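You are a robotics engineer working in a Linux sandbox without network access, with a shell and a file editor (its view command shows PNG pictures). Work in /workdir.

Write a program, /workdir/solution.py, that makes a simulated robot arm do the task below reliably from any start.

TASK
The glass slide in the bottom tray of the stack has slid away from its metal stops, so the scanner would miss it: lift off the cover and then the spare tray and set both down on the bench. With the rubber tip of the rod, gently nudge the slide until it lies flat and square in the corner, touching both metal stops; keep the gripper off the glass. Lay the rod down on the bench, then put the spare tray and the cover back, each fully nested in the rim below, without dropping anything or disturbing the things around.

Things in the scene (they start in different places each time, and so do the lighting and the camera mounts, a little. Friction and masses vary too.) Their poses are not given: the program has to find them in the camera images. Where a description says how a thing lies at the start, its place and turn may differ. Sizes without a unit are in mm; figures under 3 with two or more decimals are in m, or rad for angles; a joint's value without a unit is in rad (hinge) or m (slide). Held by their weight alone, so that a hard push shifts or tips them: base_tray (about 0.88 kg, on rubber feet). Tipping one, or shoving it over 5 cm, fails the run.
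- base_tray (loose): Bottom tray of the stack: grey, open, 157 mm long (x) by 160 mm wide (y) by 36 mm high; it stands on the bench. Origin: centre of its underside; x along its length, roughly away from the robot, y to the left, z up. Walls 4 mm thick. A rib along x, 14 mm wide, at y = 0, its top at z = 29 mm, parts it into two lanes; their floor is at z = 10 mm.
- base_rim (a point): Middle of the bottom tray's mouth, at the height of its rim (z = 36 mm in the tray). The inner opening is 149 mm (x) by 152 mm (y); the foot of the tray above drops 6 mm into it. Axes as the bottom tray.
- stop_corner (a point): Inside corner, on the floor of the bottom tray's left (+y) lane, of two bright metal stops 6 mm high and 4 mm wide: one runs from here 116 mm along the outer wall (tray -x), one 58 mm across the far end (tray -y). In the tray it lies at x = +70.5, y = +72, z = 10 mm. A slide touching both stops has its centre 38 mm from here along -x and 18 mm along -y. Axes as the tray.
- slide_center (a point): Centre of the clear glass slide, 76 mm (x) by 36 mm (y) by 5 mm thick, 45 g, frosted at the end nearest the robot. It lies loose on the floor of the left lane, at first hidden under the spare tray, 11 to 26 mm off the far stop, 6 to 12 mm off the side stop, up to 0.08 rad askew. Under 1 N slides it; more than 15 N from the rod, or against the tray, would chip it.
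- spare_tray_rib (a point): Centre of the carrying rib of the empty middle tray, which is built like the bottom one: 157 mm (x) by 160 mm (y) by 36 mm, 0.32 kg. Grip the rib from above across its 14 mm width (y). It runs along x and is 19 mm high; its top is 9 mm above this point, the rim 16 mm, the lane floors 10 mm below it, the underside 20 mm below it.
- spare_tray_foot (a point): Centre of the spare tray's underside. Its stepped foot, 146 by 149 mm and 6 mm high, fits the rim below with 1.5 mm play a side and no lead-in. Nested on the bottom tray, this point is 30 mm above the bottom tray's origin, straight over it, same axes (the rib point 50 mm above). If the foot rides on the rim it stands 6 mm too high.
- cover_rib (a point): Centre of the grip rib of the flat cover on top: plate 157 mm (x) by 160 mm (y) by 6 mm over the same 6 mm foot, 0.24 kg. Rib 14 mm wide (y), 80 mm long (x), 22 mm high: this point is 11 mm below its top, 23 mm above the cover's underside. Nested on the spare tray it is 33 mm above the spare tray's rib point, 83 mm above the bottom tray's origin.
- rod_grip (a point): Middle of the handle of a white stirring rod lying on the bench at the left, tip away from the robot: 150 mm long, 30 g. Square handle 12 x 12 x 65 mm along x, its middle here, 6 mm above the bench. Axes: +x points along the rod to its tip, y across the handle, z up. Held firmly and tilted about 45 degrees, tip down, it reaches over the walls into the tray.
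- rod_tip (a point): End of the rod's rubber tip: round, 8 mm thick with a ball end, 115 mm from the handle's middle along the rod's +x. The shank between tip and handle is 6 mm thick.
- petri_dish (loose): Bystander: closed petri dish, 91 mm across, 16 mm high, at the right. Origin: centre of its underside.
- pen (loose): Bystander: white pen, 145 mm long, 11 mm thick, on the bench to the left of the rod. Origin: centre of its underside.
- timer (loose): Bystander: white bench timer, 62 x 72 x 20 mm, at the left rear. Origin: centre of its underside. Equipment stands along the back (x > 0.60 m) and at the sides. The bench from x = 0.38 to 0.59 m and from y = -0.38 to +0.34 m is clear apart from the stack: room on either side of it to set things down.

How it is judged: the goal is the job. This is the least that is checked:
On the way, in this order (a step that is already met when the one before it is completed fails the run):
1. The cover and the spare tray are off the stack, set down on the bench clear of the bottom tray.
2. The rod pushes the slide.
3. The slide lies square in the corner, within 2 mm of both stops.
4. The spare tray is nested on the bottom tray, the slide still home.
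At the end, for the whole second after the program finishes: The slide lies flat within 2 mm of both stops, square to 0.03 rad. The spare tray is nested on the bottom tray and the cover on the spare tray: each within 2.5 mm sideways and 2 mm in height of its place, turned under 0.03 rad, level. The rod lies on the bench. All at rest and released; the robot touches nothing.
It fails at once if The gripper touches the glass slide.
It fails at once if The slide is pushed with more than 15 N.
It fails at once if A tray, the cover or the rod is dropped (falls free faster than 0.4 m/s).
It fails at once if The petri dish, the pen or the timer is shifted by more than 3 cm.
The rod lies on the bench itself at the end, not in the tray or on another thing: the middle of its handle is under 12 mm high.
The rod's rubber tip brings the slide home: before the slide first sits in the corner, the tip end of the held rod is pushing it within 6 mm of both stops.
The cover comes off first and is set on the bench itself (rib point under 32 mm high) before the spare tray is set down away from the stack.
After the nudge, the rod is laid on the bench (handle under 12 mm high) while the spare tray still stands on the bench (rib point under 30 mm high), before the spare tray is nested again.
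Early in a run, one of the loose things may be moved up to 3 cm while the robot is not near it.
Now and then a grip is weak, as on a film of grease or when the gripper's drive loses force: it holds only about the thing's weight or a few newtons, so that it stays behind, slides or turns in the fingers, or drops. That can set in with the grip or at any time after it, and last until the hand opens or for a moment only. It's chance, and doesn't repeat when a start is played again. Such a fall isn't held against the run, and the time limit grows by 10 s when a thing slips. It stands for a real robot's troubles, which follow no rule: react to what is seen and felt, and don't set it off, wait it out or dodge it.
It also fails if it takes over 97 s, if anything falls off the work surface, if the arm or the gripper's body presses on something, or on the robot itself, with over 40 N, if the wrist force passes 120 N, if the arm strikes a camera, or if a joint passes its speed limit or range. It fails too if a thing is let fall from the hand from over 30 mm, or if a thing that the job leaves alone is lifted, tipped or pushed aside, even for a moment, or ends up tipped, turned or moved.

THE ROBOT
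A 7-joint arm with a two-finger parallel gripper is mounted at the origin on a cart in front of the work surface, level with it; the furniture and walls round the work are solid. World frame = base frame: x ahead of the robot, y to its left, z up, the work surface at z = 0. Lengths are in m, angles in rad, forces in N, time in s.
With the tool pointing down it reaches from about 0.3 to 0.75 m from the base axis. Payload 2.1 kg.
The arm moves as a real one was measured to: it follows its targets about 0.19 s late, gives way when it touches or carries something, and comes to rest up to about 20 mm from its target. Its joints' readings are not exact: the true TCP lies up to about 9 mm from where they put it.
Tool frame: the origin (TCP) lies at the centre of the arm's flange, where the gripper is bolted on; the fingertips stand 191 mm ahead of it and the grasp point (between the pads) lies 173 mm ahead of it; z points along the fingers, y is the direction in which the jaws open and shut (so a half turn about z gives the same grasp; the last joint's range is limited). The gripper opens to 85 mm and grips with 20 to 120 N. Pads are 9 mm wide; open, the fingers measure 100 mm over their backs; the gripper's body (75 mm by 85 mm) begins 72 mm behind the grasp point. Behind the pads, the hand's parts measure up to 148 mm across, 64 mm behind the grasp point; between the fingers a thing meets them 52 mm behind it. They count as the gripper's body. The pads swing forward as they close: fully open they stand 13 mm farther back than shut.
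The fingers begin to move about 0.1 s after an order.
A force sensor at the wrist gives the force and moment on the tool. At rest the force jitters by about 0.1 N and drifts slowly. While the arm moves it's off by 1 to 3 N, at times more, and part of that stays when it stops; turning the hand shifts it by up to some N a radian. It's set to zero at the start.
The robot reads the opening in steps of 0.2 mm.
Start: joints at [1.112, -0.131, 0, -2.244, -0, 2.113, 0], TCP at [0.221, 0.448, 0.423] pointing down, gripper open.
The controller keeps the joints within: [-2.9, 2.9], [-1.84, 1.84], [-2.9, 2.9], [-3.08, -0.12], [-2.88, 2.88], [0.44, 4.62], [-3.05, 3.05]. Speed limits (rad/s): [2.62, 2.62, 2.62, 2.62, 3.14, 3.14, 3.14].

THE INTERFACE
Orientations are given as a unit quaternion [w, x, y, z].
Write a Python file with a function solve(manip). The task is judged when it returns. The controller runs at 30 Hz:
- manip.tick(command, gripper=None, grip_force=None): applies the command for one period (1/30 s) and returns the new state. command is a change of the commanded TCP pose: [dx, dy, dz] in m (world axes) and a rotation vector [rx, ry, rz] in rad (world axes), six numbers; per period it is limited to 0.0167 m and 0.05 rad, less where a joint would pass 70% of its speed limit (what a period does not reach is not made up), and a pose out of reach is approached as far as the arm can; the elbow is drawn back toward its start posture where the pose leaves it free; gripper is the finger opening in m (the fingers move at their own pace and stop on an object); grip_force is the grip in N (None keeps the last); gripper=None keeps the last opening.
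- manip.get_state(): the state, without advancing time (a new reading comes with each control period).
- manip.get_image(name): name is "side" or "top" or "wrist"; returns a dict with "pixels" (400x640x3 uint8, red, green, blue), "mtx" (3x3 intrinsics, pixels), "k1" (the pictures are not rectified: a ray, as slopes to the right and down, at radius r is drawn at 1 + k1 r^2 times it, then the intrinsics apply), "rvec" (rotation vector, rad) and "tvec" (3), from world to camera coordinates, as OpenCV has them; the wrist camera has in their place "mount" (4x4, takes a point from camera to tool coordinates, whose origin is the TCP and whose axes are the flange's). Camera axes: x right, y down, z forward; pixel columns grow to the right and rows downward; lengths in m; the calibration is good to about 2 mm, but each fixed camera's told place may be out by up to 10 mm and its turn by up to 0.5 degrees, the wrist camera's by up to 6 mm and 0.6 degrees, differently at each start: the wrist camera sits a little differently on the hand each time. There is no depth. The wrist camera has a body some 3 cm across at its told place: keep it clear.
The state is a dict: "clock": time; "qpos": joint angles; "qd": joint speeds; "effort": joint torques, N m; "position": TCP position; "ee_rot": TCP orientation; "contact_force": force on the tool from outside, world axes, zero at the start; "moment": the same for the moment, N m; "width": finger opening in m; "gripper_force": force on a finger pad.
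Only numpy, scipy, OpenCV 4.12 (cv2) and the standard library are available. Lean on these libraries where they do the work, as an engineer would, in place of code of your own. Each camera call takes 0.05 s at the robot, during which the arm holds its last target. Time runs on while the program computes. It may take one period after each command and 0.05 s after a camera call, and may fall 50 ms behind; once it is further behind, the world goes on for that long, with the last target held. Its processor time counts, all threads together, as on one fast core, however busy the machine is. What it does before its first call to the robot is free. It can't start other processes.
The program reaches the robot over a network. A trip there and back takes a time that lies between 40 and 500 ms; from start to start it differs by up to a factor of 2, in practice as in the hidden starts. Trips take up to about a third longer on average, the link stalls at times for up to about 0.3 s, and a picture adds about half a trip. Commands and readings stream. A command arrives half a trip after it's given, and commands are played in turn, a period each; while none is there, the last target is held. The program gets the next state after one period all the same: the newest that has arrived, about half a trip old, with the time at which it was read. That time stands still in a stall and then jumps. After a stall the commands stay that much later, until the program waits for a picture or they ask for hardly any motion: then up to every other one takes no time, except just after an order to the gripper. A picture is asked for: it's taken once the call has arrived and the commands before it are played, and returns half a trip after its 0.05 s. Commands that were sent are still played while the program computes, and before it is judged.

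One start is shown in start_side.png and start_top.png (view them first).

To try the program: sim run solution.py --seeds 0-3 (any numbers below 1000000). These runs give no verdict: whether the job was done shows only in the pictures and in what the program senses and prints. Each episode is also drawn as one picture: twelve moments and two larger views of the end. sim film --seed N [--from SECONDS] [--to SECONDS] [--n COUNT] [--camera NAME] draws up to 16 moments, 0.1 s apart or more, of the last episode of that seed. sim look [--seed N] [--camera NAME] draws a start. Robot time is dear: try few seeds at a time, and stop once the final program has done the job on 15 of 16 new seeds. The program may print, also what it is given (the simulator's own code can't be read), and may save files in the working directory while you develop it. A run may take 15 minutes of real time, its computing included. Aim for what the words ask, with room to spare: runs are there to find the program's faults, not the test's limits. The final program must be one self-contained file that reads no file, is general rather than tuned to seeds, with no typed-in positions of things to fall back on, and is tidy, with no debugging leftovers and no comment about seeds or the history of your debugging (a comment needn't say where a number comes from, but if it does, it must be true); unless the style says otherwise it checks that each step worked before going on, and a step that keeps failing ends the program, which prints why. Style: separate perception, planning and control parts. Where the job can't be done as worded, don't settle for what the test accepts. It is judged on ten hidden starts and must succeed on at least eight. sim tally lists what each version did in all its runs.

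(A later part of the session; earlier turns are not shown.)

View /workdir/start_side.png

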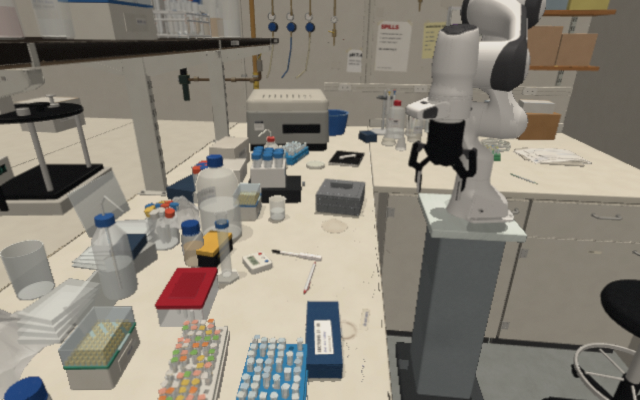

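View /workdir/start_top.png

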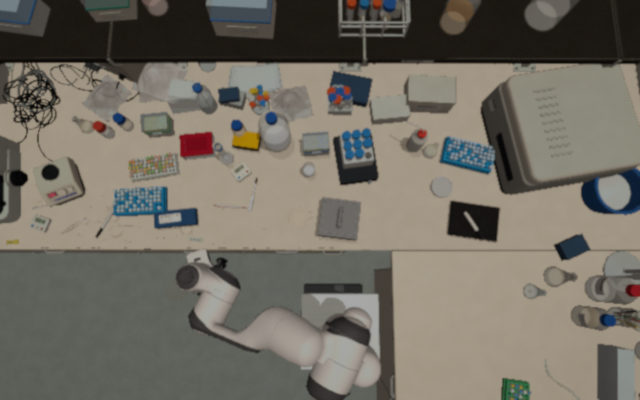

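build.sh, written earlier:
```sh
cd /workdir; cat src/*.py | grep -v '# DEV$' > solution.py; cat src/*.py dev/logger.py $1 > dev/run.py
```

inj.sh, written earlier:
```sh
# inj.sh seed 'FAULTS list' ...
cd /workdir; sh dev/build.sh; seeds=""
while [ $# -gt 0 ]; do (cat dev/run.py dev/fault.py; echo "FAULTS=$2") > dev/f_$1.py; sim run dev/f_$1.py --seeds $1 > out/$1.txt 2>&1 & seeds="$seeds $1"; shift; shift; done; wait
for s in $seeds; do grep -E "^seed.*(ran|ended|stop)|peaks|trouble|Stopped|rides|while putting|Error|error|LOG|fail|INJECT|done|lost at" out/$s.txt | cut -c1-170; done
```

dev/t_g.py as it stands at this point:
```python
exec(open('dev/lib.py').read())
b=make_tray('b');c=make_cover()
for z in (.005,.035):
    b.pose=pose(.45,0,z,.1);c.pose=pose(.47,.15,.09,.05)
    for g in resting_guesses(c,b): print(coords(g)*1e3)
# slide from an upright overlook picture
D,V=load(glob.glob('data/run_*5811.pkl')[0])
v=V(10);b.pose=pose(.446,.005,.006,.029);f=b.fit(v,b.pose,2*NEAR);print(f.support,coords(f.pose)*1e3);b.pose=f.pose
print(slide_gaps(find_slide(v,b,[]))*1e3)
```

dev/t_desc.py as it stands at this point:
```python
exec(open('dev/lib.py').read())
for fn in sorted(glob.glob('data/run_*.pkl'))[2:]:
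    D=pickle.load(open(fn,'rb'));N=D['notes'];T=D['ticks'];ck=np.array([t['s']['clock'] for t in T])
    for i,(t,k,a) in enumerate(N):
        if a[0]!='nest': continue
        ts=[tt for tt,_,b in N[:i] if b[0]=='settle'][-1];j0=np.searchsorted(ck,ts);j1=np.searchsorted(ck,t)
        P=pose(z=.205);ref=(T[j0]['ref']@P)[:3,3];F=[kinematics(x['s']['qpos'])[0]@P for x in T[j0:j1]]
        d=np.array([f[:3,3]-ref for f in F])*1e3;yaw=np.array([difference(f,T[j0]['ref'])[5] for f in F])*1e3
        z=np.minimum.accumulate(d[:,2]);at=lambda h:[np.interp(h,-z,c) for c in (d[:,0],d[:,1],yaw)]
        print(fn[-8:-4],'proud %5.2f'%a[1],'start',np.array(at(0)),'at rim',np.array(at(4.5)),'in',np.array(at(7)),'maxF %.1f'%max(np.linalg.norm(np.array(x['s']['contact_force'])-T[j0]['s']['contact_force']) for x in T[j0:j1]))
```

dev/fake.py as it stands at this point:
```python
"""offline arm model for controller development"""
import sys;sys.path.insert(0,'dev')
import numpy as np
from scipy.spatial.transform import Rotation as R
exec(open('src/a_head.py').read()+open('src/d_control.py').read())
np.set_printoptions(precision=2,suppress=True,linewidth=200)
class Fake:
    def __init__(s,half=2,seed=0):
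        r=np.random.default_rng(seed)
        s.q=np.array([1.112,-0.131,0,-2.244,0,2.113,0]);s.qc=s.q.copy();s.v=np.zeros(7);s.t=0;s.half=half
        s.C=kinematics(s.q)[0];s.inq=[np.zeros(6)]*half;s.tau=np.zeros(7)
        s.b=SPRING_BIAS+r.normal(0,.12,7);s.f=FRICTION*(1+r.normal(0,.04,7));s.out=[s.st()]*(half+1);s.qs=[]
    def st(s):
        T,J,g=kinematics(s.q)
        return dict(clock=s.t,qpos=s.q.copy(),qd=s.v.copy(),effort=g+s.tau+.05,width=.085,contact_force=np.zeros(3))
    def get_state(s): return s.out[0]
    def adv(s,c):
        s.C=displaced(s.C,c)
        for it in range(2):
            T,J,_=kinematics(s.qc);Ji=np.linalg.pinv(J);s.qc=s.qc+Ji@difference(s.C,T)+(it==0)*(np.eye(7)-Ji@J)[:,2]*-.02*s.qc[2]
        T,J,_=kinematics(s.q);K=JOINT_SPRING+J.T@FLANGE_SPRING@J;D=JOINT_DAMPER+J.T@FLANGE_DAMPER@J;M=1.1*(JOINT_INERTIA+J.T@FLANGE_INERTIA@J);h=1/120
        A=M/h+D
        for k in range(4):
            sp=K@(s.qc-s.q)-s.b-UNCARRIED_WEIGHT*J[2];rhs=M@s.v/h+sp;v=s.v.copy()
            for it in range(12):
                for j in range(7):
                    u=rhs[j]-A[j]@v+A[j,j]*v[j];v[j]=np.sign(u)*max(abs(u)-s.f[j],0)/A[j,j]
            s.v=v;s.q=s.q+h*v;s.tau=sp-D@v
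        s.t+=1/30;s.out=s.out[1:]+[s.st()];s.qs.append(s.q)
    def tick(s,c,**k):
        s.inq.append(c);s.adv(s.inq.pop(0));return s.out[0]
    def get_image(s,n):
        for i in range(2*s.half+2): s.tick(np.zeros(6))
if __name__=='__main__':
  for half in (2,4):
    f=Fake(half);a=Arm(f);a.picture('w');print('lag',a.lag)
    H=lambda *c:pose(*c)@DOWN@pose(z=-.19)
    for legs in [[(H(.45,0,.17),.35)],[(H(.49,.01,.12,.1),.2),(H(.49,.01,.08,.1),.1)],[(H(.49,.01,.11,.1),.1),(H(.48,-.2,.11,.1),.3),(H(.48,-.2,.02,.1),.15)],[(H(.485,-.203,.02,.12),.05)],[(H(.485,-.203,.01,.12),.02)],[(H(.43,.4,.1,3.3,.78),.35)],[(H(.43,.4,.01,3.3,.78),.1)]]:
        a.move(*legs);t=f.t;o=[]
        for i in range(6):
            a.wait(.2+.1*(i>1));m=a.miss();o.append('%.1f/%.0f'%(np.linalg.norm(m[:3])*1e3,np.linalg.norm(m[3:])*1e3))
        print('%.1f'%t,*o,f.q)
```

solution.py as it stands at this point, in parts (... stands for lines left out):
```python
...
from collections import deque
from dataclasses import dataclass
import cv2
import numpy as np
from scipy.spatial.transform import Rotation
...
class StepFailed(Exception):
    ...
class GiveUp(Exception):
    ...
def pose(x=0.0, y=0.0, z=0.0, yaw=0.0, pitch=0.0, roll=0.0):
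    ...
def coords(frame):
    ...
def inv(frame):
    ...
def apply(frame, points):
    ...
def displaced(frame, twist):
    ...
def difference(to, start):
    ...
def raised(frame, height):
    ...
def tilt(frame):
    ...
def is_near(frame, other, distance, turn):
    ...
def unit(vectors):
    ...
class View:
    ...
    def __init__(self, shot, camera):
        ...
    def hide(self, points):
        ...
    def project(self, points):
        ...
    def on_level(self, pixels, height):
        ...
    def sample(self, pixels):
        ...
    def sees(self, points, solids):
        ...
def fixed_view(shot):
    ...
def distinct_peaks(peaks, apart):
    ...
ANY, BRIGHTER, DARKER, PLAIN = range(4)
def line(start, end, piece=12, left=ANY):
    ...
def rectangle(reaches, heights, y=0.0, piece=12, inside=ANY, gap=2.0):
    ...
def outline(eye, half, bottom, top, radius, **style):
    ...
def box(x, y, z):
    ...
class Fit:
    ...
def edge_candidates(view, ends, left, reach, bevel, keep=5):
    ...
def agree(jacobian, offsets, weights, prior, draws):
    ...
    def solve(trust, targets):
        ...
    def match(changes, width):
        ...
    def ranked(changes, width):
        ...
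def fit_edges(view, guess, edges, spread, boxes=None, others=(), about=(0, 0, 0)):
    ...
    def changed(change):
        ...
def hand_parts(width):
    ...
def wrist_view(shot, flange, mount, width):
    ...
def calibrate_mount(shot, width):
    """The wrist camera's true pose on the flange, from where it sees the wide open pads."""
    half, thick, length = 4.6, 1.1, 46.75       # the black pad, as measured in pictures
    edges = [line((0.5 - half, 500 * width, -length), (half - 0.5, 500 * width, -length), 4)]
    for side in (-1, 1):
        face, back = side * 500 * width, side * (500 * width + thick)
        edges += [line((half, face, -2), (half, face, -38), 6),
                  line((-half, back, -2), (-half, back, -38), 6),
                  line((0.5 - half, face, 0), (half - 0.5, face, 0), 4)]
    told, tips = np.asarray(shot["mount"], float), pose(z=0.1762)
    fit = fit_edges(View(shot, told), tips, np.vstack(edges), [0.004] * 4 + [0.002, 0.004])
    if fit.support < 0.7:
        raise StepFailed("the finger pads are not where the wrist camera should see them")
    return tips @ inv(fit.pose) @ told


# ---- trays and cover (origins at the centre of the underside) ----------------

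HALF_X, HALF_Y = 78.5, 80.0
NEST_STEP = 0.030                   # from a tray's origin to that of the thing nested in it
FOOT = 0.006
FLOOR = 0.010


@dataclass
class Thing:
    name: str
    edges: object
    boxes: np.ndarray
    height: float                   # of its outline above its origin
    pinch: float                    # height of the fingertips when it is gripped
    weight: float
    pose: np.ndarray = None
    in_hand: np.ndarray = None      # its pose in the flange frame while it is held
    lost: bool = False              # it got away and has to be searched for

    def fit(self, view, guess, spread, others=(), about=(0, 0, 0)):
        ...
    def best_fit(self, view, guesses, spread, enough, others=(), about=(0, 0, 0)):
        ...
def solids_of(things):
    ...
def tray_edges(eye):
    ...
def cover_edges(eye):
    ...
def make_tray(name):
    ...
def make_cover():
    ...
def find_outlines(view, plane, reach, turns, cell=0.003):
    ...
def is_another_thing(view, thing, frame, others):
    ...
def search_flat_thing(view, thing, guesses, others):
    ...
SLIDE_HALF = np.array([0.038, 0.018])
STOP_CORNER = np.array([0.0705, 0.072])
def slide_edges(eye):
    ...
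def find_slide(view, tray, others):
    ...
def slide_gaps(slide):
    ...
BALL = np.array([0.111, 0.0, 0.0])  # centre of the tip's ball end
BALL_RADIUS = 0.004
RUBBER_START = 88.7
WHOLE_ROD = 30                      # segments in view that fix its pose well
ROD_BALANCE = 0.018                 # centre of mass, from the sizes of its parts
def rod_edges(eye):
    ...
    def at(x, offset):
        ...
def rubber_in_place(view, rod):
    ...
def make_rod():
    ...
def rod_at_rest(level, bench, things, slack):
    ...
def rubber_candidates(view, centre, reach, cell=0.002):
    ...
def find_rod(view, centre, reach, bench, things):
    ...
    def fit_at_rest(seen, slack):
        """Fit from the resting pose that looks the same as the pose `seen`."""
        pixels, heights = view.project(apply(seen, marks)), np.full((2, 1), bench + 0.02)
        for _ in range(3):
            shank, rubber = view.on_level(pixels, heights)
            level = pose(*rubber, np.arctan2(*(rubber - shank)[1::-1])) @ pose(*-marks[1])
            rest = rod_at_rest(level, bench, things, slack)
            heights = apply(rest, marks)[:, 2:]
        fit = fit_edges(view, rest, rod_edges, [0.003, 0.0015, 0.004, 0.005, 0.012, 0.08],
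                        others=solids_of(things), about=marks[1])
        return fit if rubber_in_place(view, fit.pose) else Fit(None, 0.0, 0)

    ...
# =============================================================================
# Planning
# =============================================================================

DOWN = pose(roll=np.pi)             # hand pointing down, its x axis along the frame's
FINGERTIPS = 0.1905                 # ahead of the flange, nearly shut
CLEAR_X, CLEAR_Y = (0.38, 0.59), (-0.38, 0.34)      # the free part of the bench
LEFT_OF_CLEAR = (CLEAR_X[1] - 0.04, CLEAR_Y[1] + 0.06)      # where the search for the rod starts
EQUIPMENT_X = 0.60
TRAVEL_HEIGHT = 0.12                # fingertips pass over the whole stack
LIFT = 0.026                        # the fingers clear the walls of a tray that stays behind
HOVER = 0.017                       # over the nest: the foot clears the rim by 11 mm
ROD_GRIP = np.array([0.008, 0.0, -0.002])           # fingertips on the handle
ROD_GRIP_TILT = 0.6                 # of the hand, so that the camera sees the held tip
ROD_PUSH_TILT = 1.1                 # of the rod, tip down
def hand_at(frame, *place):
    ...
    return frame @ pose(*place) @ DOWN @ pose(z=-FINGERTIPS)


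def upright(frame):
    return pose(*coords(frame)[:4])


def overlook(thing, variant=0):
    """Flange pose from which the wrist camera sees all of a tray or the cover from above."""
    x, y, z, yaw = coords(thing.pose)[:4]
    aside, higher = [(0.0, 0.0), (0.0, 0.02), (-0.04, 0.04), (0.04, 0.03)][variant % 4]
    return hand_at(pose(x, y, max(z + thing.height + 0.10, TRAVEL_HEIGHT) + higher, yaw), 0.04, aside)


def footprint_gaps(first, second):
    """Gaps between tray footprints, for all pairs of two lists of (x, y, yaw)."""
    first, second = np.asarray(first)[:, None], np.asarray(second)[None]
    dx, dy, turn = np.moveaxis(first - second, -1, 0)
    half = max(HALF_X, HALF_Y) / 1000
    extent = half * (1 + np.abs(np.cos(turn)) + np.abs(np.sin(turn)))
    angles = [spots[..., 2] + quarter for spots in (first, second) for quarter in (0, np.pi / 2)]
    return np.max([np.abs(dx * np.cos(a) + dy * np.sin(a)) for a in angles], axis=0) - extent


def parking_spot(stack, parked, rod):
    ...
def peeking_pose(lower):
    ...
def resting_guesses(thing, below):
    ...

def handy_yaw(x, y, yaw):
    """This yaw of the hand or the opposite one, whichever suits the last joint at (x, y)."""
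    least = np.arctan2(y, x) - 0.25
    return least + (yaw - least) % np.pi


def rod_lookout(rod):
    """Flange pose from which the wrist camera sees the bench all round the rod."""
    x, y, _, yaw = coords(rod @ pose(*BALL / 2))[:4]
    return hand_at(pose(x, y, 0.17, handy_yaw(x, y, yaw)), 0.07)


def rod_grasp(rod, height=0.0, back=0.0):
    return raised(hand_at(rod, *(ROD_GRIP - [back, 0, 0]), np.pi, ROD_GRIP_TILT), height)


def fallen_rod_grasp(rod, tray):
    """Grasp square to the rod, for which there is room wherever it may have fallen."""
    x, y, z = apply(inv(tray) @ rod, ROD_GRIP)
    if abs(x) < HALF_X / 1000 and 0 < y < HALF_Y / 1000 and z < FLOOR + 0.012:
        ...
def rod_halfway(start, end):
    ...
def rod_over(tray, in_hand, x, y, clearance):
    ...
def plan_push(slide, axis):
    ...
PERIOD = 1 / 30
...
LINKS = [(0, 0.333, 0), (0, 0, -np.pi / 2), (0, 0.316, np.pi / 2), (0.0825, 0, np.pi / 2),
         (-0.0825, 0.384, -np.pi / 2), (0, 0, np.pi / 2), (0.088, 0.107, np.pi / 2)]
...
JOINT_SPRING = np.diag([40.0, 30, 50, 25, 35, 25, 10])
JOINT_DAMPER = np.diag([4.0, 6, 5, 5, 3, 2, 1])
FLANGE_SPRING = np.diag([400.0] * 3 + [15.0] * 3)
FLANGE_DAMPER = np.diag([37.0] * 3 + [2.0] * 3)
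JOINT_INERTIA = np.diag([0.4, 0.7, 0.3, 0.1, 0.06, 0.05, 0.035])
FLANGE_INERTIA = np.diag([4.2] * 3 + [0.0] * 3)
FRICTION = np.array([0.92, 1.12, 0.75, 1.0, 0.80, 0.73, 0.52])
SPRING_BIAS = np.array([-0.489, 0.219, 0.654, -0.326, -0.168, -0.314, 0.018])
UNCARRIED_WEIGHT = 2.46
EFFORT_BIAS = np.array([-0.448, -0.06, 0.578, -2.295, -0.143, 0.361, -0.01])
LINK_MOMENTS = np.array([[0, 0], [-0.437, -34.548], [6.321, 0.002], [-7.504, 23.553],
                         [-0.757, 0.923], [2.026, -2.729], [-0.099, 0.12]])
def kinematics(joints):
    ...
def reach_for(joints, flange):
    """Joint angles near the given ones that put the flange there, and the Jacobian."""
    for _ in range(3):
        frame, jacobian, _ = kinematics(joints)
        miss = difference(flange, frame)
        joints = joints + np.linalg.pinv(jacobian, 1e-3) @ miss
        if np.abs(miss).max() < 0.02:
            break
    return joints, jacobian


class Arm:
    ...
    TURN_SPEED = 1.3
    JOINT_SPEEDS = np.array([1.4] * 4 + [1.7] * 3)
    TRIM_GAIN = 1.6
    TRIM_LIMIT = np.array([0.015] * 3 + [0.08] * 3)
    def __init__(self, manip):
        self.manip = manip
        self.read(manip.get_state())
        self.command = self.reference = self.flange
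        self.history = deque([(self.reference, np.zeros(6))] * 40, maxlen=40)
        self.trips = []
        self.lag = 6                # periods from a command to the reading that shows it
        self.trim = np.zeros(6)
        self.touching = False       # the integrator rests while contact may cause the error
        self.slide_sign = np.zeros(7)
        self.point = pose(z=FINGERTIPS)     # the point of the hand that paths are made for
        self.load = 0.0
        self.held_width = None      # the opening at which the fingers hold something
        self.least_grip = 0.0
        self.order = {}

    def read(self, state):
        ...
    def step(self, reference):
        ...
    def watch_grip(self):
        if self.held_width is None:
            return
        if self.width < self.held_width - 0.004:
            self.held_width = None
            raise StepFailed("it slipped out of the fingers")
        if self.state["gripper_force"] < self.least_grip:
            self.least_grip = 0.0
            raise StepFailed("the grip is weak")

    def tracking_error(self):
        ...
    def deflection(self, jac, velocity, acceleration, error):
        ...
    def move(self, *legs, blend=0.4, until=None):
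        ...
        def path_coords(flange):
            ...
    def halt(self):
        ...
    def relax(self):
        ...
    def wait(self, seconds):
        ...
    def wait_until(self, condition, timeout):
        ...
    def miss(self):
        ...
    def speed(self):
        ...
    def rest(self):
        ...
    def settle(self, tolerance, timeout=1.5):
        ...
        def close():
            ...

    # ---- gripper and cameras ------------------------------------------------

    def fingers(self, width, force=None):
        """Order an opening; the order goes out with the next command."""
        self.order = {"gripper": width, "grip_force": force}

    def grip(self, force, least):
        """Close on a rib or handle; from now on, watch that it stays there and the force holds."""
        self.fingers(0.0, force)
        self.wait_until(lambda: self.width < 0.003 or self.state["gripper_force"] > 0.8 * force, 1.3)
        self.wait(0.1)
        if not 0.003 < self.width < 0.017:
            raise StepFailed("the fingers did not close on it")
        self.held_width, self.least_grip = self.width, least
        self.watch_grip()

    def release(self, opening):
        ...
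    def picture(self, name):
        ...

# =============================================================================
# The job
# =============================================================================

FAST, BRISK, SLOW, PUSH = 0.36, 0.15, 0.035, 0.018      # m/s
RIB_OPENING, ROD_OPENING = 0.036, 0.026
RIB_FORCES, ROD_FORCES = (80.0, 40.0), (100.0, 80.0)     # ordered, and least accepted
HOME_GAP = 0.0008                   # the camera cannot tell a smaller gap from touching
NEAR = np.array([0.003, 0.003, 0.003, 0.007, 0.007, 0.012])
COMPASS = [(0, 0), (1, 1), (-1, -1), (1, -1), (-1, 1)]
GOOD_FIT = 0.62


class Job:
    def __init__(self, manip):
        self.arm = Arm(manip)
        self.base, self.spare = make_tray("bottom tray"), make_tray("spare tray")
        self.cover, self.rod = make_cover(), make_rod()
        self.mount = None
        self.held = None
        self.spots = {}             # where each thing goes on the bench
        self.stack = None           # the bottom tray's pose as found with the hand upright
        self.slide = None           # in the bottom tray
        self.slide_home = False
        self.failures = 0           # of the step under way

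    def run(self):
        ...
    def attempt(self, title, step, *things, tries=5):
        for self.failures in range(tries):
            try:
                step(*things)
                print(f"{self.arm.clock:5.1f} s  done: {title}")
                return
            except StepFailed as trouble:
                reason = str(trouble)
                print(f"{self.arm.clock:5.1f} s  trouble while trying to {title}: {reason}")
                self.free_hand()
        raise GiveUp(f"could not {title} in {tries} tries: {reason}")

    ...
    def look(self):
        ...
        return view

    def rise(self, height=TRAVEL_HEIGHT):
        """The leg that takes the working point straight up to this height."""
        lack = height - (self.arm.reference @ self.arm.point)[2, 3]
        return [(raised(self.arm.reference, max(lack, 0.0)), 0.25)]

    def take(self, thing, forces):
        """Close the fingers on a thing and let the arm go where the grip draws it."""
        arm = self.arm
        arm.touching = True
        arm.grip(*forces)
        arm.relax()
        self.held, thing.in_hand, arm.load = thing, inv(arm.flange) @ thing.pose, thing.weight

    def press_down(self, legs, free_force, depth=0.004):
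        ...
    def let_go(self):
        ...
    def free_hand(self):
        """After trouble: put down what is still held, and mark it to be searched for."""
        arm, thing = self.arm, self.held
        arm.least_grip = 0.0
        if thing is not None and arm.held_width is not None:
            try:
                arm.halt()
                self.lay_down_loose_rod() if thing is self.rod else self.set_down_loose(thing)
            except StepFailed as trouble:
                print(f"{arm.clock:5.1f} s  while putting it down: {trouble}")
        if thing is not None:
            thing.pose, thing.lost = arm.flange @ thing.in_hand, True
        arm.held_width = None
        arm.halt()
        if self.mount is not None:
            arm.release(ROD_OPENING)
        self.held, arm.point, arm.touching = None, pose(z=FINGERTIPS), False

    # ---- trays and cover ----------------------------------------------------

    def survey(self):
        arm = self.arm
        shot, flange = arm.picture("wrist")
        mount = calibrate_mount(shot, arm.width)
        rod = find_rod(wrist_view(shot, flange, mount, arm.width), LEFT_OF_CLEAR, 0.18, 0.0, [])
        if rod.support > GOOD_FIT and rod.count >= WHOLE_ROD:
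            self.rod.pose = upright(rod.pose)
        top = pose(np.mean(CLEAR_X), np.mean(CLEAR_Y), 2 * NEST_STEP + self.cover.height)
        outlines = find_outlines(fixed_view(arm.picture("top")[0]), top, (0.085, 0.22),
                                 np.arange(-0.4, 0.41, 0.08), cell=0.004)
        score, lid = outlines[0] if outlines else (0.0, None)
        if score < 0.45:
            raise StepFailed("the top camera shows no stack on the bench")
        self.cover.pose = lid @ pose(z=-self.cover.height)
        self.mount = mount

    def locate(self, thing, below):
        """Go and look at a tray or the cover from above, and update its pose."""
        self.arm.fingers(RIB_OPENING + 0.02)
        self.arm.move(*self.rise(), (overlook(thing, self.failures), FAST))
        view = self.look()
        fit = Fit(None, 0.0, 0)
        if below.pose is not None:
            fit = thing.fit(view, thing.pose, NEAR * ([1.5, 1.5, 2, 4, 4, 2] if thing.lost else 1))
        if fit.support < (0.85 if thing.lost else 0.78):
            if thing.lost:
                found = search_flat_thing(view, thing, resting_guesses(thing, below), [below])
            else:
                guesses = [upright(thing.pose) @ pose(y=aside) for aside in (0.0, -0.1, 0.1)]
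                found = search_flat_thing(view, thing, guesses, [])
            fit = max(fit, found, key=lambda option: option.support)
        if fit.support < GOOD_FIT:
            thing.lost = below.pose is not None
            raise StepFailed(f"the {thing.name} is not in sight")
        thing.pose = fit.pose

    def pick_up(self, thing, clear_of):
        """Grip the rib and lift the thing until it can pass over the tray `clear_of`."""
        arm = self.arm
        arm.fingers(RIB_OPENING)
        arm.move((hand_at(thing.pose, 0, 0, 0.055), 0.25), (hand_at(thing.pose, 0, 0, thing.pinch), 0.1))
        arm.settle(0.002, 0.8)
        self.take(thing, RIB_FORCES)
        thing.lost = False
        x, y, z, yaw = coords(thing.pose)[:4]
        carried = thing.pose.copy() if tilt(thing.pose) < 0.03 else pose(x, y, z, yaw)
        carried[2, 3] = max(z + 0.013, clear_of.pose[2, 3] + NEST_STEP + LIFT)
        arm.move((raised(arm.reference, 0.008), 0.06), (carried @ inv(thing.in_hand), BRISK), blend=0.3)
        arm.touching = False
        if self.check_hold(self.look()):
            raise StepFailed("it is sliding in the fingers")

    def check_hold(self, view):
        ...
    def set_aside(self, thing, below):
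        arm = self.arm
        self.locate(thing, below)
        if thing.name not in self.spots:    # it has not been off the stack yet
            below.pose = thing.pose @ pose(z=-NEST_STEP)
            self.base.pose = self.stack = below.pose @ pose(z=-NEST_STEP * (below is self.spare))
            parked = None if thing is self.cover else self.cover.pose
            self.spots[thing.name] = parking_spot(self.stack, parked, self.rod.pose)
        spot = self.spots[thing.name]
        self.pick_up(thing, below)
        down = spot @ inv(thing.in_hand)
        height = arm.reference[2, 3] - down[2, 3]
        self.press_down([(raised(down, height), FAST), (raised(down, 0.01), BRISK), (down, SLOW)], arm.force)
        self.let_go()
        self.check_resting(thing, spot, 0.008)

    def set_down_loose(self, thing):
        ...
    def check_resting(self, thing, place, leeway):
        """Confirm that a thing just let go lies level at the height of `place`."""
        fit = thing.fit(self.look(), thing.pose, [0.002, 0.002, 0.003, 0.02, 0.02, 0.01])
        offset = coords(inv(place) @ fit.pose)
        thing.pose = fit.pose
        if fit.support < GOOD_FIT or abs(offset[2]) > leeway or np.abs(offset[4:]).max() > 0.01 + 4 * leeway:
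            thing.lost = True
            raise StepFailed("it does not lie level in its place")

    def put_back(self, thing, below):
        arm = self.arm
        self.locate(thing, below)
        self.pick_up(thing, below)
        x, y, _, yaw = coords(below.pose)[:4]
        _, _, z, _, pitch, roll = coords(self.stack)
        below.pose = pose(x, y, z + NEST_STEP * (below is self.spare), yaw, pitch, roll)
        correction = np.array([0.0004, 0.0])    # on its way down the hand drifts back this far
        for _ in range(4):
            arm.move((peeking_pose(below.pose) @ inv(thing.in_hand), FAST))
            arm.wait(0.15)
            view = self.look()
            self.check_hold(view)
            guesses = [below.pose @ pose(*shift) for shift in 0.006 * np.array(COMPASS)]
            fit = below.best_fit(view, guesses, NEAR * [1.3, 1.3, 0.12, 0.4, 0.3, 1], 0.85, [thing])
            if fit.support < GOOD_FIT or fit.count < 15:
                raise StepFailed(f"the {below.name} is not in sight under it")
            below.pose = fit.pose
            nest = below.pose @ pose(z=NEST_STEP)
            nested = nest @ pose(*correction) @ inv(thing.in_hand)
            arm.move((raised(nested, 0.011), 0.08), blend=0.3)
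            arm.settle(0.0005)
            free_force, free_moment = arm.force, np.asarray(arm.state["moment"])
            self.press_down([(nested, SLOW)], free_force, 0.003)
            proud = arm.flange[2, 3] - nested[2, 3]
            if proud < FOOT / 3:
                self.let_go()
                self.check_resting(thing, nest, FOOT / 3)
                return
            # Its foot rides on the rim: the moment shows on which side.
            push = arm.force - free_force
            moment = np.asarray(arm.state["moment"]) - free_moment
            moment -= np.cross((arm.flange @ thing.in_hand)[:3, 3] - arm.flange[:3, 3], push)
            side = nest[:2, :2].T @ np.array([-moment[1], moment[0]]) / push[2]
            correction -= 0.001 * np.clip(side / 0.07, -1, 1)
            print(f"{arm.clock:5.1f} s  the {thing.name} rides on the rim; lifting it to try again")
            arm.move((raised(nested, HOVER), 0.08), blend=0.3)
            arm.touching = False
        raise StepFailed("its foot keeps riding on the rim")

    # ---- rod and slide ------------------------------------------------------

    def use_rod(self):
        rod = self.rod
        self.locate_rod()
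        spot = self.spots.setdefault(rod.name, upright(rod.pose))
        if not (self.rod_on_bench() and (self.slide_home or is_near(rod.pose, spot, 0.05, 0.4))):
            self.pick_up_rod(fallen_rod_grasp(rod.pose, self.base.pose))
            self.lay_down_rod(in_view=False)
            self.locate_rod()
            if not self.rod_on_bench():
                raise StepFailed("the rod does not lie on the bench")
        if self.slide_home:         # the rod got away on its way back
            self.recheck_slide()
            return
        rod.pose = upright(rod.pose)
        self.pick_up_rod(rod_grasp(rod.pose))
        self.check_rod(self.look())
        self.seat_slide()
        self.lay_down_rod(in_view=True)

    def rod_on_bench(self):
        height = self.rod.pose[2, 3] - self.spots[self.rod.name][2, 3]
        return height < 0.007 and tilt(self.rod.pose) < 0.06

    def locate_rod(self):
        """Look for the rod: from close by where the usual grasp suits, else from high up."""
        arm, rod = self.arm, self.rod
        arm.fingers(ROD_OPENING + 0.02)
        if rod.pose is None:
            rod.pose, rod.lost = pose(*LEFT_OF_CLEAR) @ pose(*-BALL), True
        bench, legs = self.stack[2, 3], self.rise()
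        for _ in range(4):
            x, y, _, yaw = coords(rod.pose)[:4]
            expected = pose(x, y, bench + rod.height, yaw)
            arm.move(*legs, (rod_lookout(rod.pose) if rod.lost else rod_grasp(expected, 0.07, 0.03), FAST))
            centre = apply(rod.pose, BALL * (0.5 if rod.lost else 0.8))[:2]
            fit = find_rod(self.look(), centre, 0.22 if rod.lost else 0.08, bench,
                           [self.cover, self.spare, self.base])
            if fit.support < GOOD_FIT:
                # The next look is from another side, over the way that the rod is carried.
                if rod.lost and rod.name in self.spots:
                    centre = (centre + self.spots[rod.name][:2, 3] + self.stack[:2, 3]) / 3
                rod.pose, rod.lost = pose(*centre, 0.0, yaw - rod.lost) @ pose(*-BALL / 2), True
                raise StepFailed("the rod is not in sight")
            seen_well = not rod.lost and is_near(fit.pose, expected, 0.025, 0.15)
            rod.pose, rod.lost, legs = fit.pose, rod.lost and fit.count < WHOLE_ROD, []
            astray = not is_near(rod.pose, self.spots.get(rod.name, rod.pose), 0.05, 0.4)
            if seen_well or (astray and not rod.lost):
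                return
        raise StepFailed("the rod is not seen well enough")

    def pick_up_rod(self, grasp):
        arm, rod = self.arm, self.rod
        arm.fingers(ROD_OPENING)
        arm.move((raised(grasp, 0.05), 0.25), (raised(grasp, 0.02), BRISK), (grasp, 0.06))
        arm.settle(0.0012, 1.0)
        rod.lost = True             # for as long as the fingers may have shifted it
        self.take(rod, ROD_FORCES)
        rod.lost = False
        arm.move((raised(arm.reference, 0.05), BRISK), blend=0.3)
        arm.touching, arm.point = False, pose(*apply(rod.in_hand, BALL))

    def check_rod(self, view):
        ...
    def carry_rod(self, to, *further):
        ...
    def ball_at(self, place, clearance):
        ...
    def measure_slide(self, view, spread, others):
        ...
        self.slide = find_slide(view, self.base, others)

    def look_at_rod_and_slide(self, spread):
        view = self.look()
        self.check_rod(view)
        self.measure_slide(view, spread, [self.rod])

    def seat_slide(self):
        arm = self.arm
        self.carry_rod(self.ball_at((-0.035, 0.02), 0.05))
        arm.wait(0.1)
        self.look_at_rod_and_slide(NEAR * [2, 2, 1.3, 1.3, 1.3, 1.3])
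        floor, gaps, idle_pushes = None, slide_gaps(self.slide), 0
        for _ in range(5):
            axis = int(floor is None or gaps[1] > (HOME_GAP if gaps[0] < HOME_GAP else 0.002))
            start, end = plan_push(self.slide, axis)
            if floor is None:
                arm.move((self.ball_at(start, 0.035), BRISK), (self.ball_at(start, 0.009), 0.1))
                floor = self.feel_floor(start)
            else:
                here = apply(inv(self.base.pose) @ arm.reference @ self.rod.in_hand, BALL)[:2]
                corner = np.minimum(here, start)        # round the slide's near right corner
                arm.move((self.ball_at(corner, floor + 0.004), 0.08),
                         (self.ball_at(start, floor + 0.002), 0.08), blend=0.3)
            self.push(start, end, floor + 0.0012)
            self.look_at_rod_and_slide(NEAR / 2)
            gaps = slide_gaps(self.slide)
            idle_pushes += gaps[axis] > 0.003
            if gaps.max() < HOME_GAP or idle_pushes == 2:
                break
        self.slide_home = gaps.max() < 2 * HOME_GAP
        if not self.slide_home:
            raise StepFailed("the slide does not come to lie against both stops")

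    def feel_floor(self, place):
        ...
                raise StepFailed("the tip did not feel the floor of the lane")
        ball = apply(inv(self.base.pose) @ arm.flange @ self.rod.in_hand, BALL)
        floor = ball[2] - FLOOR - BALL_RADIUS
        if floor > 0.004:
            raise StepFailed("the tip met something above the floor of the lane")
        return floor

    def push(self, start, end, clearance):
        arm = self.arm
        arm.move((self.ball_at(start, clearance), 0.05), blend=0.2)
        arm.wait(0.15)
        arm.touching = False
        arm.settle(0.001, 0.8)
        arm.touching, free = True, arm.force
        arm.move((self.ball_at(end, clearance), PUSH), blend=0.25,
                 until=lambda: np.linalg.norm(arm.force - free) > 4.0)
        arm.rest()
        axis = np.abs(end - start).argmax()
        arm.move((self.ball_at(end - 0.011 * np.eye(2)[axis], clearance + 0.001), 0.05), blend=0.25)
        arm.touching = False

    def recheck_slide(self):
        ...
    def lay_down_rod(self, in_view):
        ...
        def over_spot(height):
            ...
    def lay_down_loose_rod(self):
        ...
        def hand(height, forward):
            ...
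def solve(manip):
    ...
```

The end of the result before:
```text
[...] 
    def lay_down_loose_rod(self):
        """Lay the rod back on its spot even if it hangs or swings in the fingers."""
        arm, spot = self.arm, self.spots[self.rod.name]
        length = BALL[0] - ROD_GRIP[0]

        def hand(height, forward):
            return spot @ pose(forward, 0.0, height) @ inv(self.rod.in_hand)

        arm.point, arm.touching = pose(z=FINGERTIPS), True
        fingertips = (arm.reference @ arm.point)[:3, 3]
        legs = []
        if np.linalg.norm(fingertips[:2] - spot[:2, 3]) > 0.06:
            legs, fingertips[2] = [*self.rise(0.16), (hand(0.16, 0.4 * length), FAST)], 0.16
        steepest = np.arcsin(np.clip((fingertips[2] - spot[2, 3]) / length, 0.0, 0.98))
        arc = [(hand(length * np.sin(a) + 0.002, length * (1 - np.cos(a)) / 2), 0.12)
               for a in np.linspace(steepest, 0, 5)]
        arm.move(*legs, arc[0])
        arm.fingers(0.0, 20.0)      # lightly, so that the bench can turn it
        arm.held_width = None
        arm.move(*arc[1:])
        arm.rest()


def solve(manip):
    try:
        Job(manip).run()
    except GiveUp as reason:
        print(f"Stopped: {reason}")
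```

```bash
cd /workdir && cat > dev/t_lim.py <<'E'
exec(open('dev/lib.py').read())
_fe=fit_edges;S=[]
def fit_edges(*a,**k):
    f=_fe(*a,**k);S.append(f.support);return f
seen={}
for fn in sorted(glob.glob('data/run_*.pkl'))[1:]:
    D,V=load(fn);q=np.array([t['s']['qpos'] for t in D['ticks']]);h=fn.split('_')[-1]
    rod=[a[1] for _,_,a in D['notes'] if isinstance(a[0],str) and a[0]=='rod' and a[2]>.7]
    sup={}
    for t,k,a in D['notes']:
        if isinstance(a[0],str) and a[0] in('cover','spare tray','bottom tray','rod','slide'):
            key=(a[0],k);sup[key]=max(sup.get(key,0),a[2])
    lo={n:round(min(v for (m,k),v in sup.items() if m==n),2) for n in set(m for m,k in sup)}
    print(h[:5],'cal %.2f'%S[-1],'q7 %.2f'%q[:,6].min(),'q6 %.2f..%.2f'%(q[:,5].min(),q[:,5].max()),'q4 %.2f'%q[:,3].min(),coords(rod[0])[[0,1,3]],sorted(lo.items()))
E
python3 dev/t_lim.py
```

```text
7891. cal 0.98 q7 -2.25 q6 2.11..2.82 q4 -2.67 [0.45 0.43 0.04] [('bottom tray', np.float64(0.57)), ('cover', np.float64(0.84)), ('rod', np.float64(0.68)), ('slide', np.float64(0.54)), ('spare tray', np.float64(0.57))]
7287. cal 0.96 q7 -2.14 q6 2.11..2.93 q4 -2.58 [0.48 0.41 0.19] [('bottom tray', np.float64(0.9)), ('cover', np.float64(0.74)), ('rod', np.float64(0.49)), ('slide', np.float64(0.84)), ('spare tray', np.float64(0.94))]
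533.p cal 0.94 q7 -2.17 q6 2.11..2.87 q4 -2.67 [0.43 0.39 0.25] [('bottom tray', np.float64(0.89)), ('cover', np.float64(0.72)), ('rod', np.float64(0.67)), ('slide', np.float64(0.85)), ('spare tray', np.float64(0.88))]
3245. cal 0.95 q7 -2.11 q6 2.11..2.89 q4 -2.69 [0.48 0.39 0.14] [('bottom tray', np.float64(0.88)), ('cover', np.float64(0.79)), ('rod', np.float64(0.7)), ('slide', np.float64(0.92)), ('spare tray', np.float64(0.9))]
8537. cal 0.97 q7 -2.20 q6 2.11..2.91 q4 -2.48 [0.44 0.37 0.26] [('bottom tray', np.float64(0.9)), ('cover', np.float64(0.76)), ('rod', np.float64(0.65)), ('slide', np.float64(0.78)), ('spare tray', np.float64(0.91))]
5250. cal 0.97 q7 -2.38 q6 2.05..2.82 q4 -2.58 [ 0.52  0.39 -0.01] [('bottom tray', np.float64(0.93)), ('cover', np.float64(0.86)), ('rod', np.float64(0.55)), ('slide', np.float64(0.81)), ('spare tray', np.float64(0.88))]
3845. cal 0.96 q7 -2.23 q6 2.11..2.83 q4 -2.68 [0.41 0.47 0.28] [('bottom tray', np.float64(0.88)), ('cover', np.float64(0.8)), ('rod', np.float64(0.7)), ('slide', np.float64(0.83)), ('spare tray', np.float64(0.94))]
17.pk cal 0.97 q7 -2.39 q6 2.05..2.95 q4 -2.58 [0.46 0.35 0.28] [('bottom tray', np.float64(0.87)), ('cover', np.float64(0.82)), ('rod', np.float64(0.53)), ('slide', np.float64(0.84)), ('spare tray', np.float64(0.89))]
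9102. cal 0.92 q7 -2.08 q6 2.11..3.04 q4 -2.57 [0.48 0.35 0.33] [('bottom tray', np.float64(0.87)), ('cover', np.float64(0.82)), ('rod', np.float64(0.54)), ('slide', np.float64(0.78)), ('spare tray', np.float64(0.9))]
8159. cal 0.96 q7 -2.02 q6 1.89..2.86 q4 -2.61 [0.5  0.36 0.09] [('bottom tray', np.float64(0.92)), ('cover', np.float64(0.86)), ('rod', np.float64(0.33)), ('slide', np.float64(0.83)), ('spare tray', np.float64(0.91))]
5811. cal 0.97 q7 -1.98 q6 2.04..2.74 q4 -2.60 [ 0.45  0.43 -0.01] [('cover', np.float64(0.83)), ('rod', np.float64(0.27)), ('spare tray', np.float64(0.83))]
5811. cal 0.97 q7 -2.35 q6 2.11..2.74 q4 -2.66 [ 0.45  0.43 -0.01] [('bottom tray', np.float64(0.83)), ('cover', np.float64(0.85)), ('rod', np.float64(0.51)), ('slide', np.float64(0.66)), ('spare tray', np.float64(0.5))]
7716. cal 0.97 q7 -2.37 q6 2.01..2.96 q4 -2.56 [0.47 0.34 0.28] [('bottom tray', np.float64(0.87)), ('cover', np.float64(0.76)), ('rod', np.float64(0.58)), ('slide', np.float64(0.82)), ('spare tray', np.float64(0.89))]
6259. cal 0.98 q7 -2.09 q6 2.05..2.91 q4 -2.54 [0.45 0.38 0.24] [('bottom tray', np.float64(0.85)), ('cover', np.float64(0.8)), ('rod', np.float64(0.49)), ('slide', np.float64(0.7)), ('spare tray', np.float64(0.87))]
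8159. cal 0.96 q7 -2.59 q6 2.10..2.96 q4 -2.61 [0.5  0.36 0.09] [('bottom tray', np.float64(0.87)), ('cover', np.float64(0.83)), ('rod', np.float64(0.74)), ('slide', np.float64(0.79)), ('spare tray', np.float64(0.89))]
1331. cal 0.96 q7 -2.43 q6 2.11..2.87 q4 -2.55 [0.47 0.42 0.05] [('bottom tray', np.float64(0.86)), ('cover', np.float64(0.86)), ('rod', np.float64(0.69)), ('slide', np.float64(0.89)), ('spare tray', np.float64(0.89))]
7223. cal 0.95 q7 -2.28 q6 2.08..2.96 q4 -2.57 [0.46 0.37 0.35] [('bottom tray', np.float64(0.87)), ('cover', np.float64(0.8)), ('rod', np.float64(0.64)), ('slide', np.float64(0.81)), ('spare tray', np.float64(0.88))]
8383. cal 0.97 q7 -2.60 q6 2.11..2.88 q4 -2.66 [0.46 0.32 0.1 ] [('bottom tray', np.float64(0.86)), ('cover', np.float64(0.76)), ('rod', np.float64(0.51)), ('slide', np.float64(0.83)), ('spare tray', np.float64(0.87))]
6572. cal 0.95 q7 -2.45 q6 2.11..2.78 q4 -2.65 [ 0.43  0.34 -0.01] [('bottom tray', np.float64(0.9)), ('cover', np.float64(0.88)), ('rod', np.float64(0.55)), ('slide', np.float64(0.77)), ('spare tray', np.float64(0.9))]
4176. cal 0.97 q7 -2.70 q6 1.93..3.01 q4 -2.53 [0.46 0.42 0.34] [('cover', np.float64(0.8)), ('rod', 0), ('spare tray', np.float64(0.92))]
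3845. cal 0.96 q7 -2.35 q6 2.11..2.84 q4 -2.68 [0.41 0.47 0.25] [('bottom tray', np.float64(0.92)), ('cover', np.float64(0.79)), ('rod', np.float64(0.67)), ('slide', np.float64(0.79)), ('spare tray', np.float64(0.95))]
9504. cal 0.97 q7 -2.73 q6 2.11..2.96 q4 -2.81 [0.43 0.38 0.31] [('bottom tray', np.float64(0.9)), ('cover', np.float64(0.78)), ('rod', np.float64(0.46)), ('slide', np.float64(0.85)), ('spare tray', np.float64(0.89))]
7287. cal 0.96 q7 -2.12 q6 2.11..2.89 q4 -2.58 [0.48 0.41 0.17] [('bottom tray', np.float64(0.86)), ('cover', np.float64(0.85)), ('rod', np.float64(0.5)), ('slide', np.float64(0.81)), ('spare tray', np.float64(0.92))]
9504. cal 0.97 q7 -2.70 q6 2.11..2.93 q4 -2.65 [0.43 0.38 0.31] [('bottom tray', np.float64(0.9)), ('cover', np.float64(0.82)), ('rod', 0), ('slide', np.float64(0.75)), ('spare tray', np.float64(0.91))]
540.p cal 0.96 q7 -2.74 q6 2.11..3.41 q4 -2.66 [0.49 0.41 0.31] [('bottom tray', np.float64(0.86)), ('cover', np.float64(0.81)), ('rod', np.float64(0.68)), ('slide', np.float64(0.7)), ('spare tray', np.float64(0.87))]
4176. cal 0.97 q7 -2.73 q6 2.09..3.11 q4 -2.53 [0.46 0.42 0.35] [('bottom tray', np.float64(0.93)), ('cover', np.float64(0.8)), ('rod', np.float64(0.47)), ('slide', np.float64(0.87)), ('spare tray', np.float64(0.9))]
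```

```bash
cd /workdir && cat > dev/t_rub.py <<'E'
exec(open('dev/lib.py').read())
R=[]
for fn in sorted(glob.glob('data/run_*.pkl'))[2:]:
    D,V=load(fn)
    for t,k,a in D['notes']:
        if isinstance(a[0],str) and a[0]=='rod' and a[1] is not None and D['shots'][k]['state']['width']<.035:
            v=V(k);spots=np.outer(RUBBER_START+np.array([-9,-6,-3,7,10,13]),[.001,0,0]);g=v.sample(v.project(apply(a[1],spots))[None])[0].mean(-1)
            R.append((g[:3].min()/g[3:].max(),a[2],fn[-8:-4],k,g))
for r in sorted(R,key=lambda r:r[0])[:8]: print('%.2f %.2f'%r[:2],*r[2:])
print(len(R),np.sort([r[1] for r in R])[:12])
E
python3 dev/t_rub.py
```

```text
0.62 0.24 4176 11 [173.54 116.65  63.62  99.28 102.09  53.34]
2.82 0.87 9102 16 [138.37 138.33 138.92  48.98  49.1   48.92]
2.84 0.86 5250 13 [134.9  134.52 134.49  46.68  47.33  47.01]
2.84 0.88 5250 9 [135.66 135.71 135.2   46.96  47.53  46.85]
2.85 0.89 9102 12 [135.19 135.41 135.35  47.28  47.46  46.42]
2.86 0.66 5250 11 [139.47 139.19 139.05  48.65  48.5   47.92]
2.91 0.70 6_17 11 [125.1  124.66 124.47  42.71  42.41  41.08]
2.98 0.66 9102 13 [109.91 109.79 109.57  36.56  36.81  36.26]
133 [0.24 0.47 0.49 0.49 0.5  0.51 0.51 0.53 0.54 0.55 0.55 0.58]
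```

```bash
cd /workdir && python3 - <<'E'
def edit(p,pairs):
    s=open(p).read()
    for a,b in pairs:
        if isinstance(a,tuple): a=s[s.index(a[0]):s.index(a[1])]
        assert a in s,a
        s=s.replace(a,b)
    open(p,'w').write(s)
edit('src/d_control.py',[
('def grip(self, force, least):','def grip(self, force):'),
('> 0.8 * force, 1.3)','> 0.9 * force, 1.3)'),
('self.width, least','self.width, 0.85 * force'),
('        self.least_grip = 0.0\n        self.order','        self.least_grip = 0.0       # pad force below which the grip counts as weak\n        self.order'),
])
edit('src/b_perc2.py',[
('    lost: bool = False              # it got away and has to be searched for\n','    lost: bool = False              # it got away and has to be searched for\n    misses: int = 0                 # searches in a row that did not find it\n'),
])
edit('src/c_plan.py',[
('LEFT_OF_CLEAR = (CLEAR_X[1] - 0.04, CLEAR_Y[1] + 0.06)      # where the search for the rod starts\n','LEFT_OF_CLEAR = (np.mean(CLEAR_X), CLEAR_Y[1] + 0.06)   # middle of the first search for the rod\n'),
(('def overlook','def footprint_gaps'),'''def overlook(thing):
    """Flange pose from which the wrist camera sees all of a tray or the cover from above."""
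    x, y, z, yaw = coords(thing.pose)[:4]
    aside, higher = [(0.0, 0.0), (-0.04, 0.02), (0.04, 0.01)][thing.misses % 3]
    height = max(z + thing.height + 0.10, TRAVEL_HEIGHT) + higher + 0.02 * thing.lost
    return hand_at(pose(x, y, height, yaw), 0.04, aside)


'''),
(('def rod_lookout','def rod_grasp'),'''def rod_search(rod, spot, stack):
    """Middle (x, y) of the area to search for the rod, and the flange pose to look from.

    Each miss turns the hand, whose fingers may have hidden the rod, and shifts the
    area toward the way between its spot and the stack.
    """
    middle, yaw = np.array(LEFT_OF_CLEAR), 0.0
    if rod.pose is not None:
        middle, yaw = apply(rod.pose, BALL / 2)[:2], coords(rod.pose)[3]
    if spot is not None:
        middle = (middle + rod.misses * (spot + stack)[:2, 3]) / (1 + 2 * rod.misses)
    return middle, hand_at(pose(*middle, 0.17, handy_yaw(*middle, yaw - rod.misses)), 0.07)


'''),
('''def rod_grasp(rod, height=0.0, back=0.0):
''','''def rod_grasp(rod, height=0.0, back=0.0):
    """The usual grasp of the rod's handle, or a pose this far above and behind it."""
'''),
])
edit('src/e_job.py',[
('RIB_FORCES, ROD_FORCES = (80.0, 40.0), (100.0, 80.0)     # ordered, and least accepted','RIB_FORCE, ROD_FORCE = 80.0, 100.0'),
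('RIB_FORCES','RIB_FORCE'),('ROD_FORCES','ROD_FORCE'),('thing, forces','thing, force'),('grip(*forces)','grip(force)'),
('NEAR = np.array([0.003, 0.003, 0.003, 0.007, 0.007, 0.012])','NEAR = np.array([0.003, 0.003, 0.003, 0.007, 0.007, 0.012])     # spread of a pose seen before'),
('COMPASS = [(0, 0), (1, 1), (-1, -1), (1, -1), (-1, 1)]\n','RETRY_SHIFTS = 0.006 * np.array([(0, 0), (1, 1), (-1, -1), (1, -1), (-1, 1)])\n'),
('0.006 * np.array(COMPASS)','RETRY_SHIFTS'),
('        self.failures = 0           # of the step under way\n',''),
('for self.failures in range','for _ in range'),
('overlook(thing, self.failures)','overlook(thing)'),
('''                self.lay_down_loose_rod() if thing is self.rod else self.set_down_loose(thing)
''','''                if thing is self.rod:
                    self.lay_down_loose_rod()
                else:
                    self.set_down_loose(thing)
'''),
('LEFT_OF_CLEAR, 0.18','LEFT_OF_CLEAR, 0.2'),
('''            thing.lost = below.pose is not None
            raise StepFailed(f"the {thing.name} is not in sight")
        thing.pose = fit.pose
''','''            thing.lost, thing.misses = below.pose is not None, thing.misses + 1
            raise StepFailed(f"the {thing.name} is not in sight")
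        thing.pose, thing.misses = fit.pose, 0
'''),
('''    def survey(self):
''','''    def survey(self):
        """From the start pose: calibrate the wrist camera, and find the rod and the stack roughly."""
'''),
('''        if fit.support < GOOD_FIT or abs(offset[2]) > leeway or np.abs(offset[4:]).max() > 0.01 + 4 * leeway:
''','''        level = np.abs(offset[4:]).max() < 0.01 + 4 * leeway
        if fit.support < GOOD_FIT or abs(offset[2]) > leeway or not level:
'''),
('''        self.press_down([(raised(down, height), FAST), (raised(down, 0.01), BRISK), (down, SLOW)], arm.force)
''','''        legs = [(raised(down, height), FAST), (raised(down, 0.01), BRISK), (down, SLOW)]
        self.press_down(legs, arm.force)
'''),
('''    def put_back(self, thing, below):
''','''    def put_back(self, thing, below):
        """Nest a thing; one picture of it and the tray below cancels the arm's own errors."""
'''),
('/ push[2]','/ max(push[2], 1.0)'),
('''        rod.lost = True             # for as long as the fingers may have shifted it
        self.take(rod, ROD_FORCE)
        rod.lost = False
''','''        self.take(rod, ROD_FORCE)
'''),
('''    def use_rod(self):
        rod = self.rod
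''','''    def use_rod(self):
        """Seat the slide and lay the rod down; a fallen rod is first brought back to its spot."""
        rod = self.rod
'''),
(('    def locate_rod','    def pick_up_rod'),'''    def locate_rod(self):
        """Look for the rod: from high up while it is lost, then from close by if it is on its spot."""
        arm, rod = self.arm, self.rod
        arm.fingers(ROD_OPENING + 0.02)
        bench, spot, legs = self.stack[2, 3], self.spots.get(rod.name), self.rise()
        for _ in range(4):
            searching = rod.lost or rod.pose is None
            if searching:
                middle, lookout = rod_search(rod, spot, self.stack)
            else:
                x, y, _, yaw = coords(rod.pose)[:4]
                rod.pose = pose(x, y, bench + rod.height, yaw)
                middle, lookout = apply(rod.pose, 0.8 * BALL)[:2], rod_grasp(rod.pose, 0.07, 0.03)
            arm.move(*legs, (lookout, FAST))
            fit = find_rod(self.look(), middle, 0.22 if searching else 0.08, bench,
                           [self.cover, self.spare, self.base])
            note('rod', fit.pose, fit.support, fit.count)  # DEV
            if fit.support < GOOD_FIT:
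                rod.lost, rod.misses = True, rod.misses + searching
                raise StepFailed("the rod is not in sight")
            as_expected = not searching and is_near(fit.pose, rod.pose, 0.025, 0.15)
            astray = spot is not None and not is_near(fit.pose, spot, *ON_SPOT)
            rod.pose, rod.lost, rod.misses = fit.pose, searching and fit.count < WHOLE_ROD, 0
            if as_expected or (astray and not rod.lost):
                return
            legs = []
        raise StepFailed("the rod is not seen well enough")

'''),
('is_near(rod.pose, spot, 0.05, 0.4)','is_near(rod.pose, spot, *ON_SPOT)'),
('GOOD_FIT = 0.62\n','GOOD_FIT = 0.62\nON_SPOT = (0.05, 0.4)               # shift and turn of the rod that leave room for the usual grasp\n'),
('''    def seat_slide(self):
''','''    def seat_slide(self):
        """Push the slide to the side stop, then to the far stop, until the camera shows no gap."""
'''),
('''    def push(self, start, end, clearance):
''','''    def push(self, start, end, clearance):
        """Run the ball from start to end, or until it meets 4 N, and back it off."""
'''),
])
E
sh dev/build.sh; python3 -m pyflakes solution.py 2>&1 | head; awk 'length>105' solution.py | wc -l; grep -n "note(\|DEV\|seed" solution.py; python3 - <<'E'
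import ast,re
s=open('/workdir/solution.py').read();t=ast.parse(s)
names=[n.name for n in ast.walk(t) if isinstance(n,(ast.FunctionDef,ast.ClassDef))]+[x.id for n in ast.walk(t) if isinstance(n,ast.Assign) for g in n.targets for x in ast.walk(g) if isinstance(x,ast.Name)]+[x.attr for n in ast.walk(t) if isinstance(n,ast.Assign) for g in n.targets for x in ast.walk(g) if isinstance(x,ast.Attribute)]
print([n for n in set(names) if len(re.findall(r'\b%s\b'%n,s))<2], len(s.splitlines()))
E
sh dev/inj.sh 26 "[];EQUIPMENT_X=.4" 12 "[('use_rod','rod',lambda j:off(j)<.3,True,.014,.2)];EQUIPMENT_X=.4"; for s in 26 12; do grep -E "nest |resting|tray \[" out/$s.txt | tail -11| cut -c1-120; done
```

```text
2
[] 1507
seed 26: ran (91.82 s, 0.82 s of it while the program computed)
  peaks (forces smoothed over 0.04 s; joint_speed as a share of its limit): {'wrist_N': 16.14, 'joint_speed': 0.58}
      0.5 s  done: find the stack
      8.2 s  done: set the cover aside
     15.3 s  done: set the spare tray aside
     44.1 s  done: nudge the slide home and lay the rod down
     55.1 s  the spare tray rides on the rim; lifting it to try again
     58.9 s  the spare tray rides on the rim; lifting it to try again
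     62.5 s  the spare tray rides on the rim; lifting it to try again
     66.1 s  the spare tray rides on the rim; lifting it to try again
     66.6 s  trouble while trying to nest the spare tray: its foot keeps riding on the rim
    67.5 #21 lost at [501.6 -66.   39.5  89.1 -15.6 -10.7]
     71.4 s  trouble while trying to nest the spare tray: the grip is weak
    71.9 #22 lost at [524.7 -69.1  51.1  89.3 -54.3 -13.4]
     80.8 s  done: nest the spare tray
     89.7 s  done: nest the cover
    LOG /workdir/data/run_224342_7223.pkl
seed 12: ran (96.97 s, 2.59 s of it while the program computed)
  peaks (forces smoothed over 0.04 s; joint_speed as a share of its limit): {'wrist_N': 9.04, 'joint_speed': 0.57}
      0.8 s  done: find the stack
      8.7 s  done: set the cover aside
     15.7 s  done: set the spare tray aside
    24.6 #10 INJECT use_rod rod 0.294
     25.0 s  trouble while trying to nudge the slide home and lay the rod down: the grip is weak
     25.1 s  while putting it down: it slipped out of the fingers
    25.1 #10 lost at [  439.6   198.2   154.7 -1097.5   834.2    13.5]
     26.6 s  trouble while trying to nudge the slide home and lay the rod down: the rod is not in sight
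     28.7 s  trouble while trying to nudge the slide home and lay the rod down: the rod is not in sight
     65.0 s  done: nudge the slide home and lay the rod down
     71.4 s  trouble while trying to nest the spare tray: the grip is weak
     71.6 s  while putting it down: it slipped out of the fingers
    71.6 #21 lost at [ 465.9 -202.5   26.3   53.2  -11.9  -15.8]
     81.0 s  the spare tray rides on the rim; lifting it to try again
     86.0 s  done: nest the spare tray
     94.8 s  done: nest the cover
    LOG /workdir/data/run_224348_3845.pkl
    76.7 #24 spare tray [525.2 -67.7  64.5  78.7  -2.4  -0.2] 0.914 164
    77.5 #25 spare tray [516.4 -64.2  68.1  88.5 -10.2  -8. ] 0.87 164
    77.5 #25 bottom tray [502.8 -68.1   6.6  84.9 -11.6 -10.1] 0.964 38
    80.2 #25 nest -0.31 [-0.02  0.38 -0.01]
    80.8 #26 spare tray [503.  -67.9  36.2  87.8 -12.6 -15.1] 0.91 189
    80.8 #26 resting [ 0.48 -0.06 -0.41  2.84 -1.02 -5.04]
     80.8 s  done: nest the spare tray
    86.6 #29 spare tray [503.2 -69.4  36.6  87.7 -11.3 -10.3] 0.969 38
    89.1 #29 nest -0.236 [-0.03  0.16  0.01]
    89.7 #30 resting [ 0.87 -0.42 -0.05 -0.77  0.69  2.09]
     89.7 s  done: nest the cover
    81.0 #24 nest 3.514 [-0.35  0.81 -0.08]
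    82.4 #25 spare tray [448.7   1.3  69.6  54.1  -9.8 -11.8] 0.945 158
    82.4 #25 bottom tray [432.5   0.3   6.   54.1 -11.3 -11.2] 0.98 38
    85.4 #25 nest -0.54 [ 0.02  1.04 -0.01]
    86.0 #26 spare tray [433.3   1.2  35.6  54.3 -11.4 -12.1] 0.91 178
    86.0 #26 resting [ 1.18  0.51 -0.4   0.17 -0.12 -0.95]
     86.0 s  done: nest the spare tray
    91.9 #29 spare tray [433.5  -0.7  36.1  52.7 -10.8 -11.2] 0.979 32
    94.2 #29 nest -0.323 [0.08 0.06 0.01]
    94.8 #30 resting [ 2.09  0.12 -0.37 -0.92 -0.26  0.41]
     94.8 s  done: nest the cover
```

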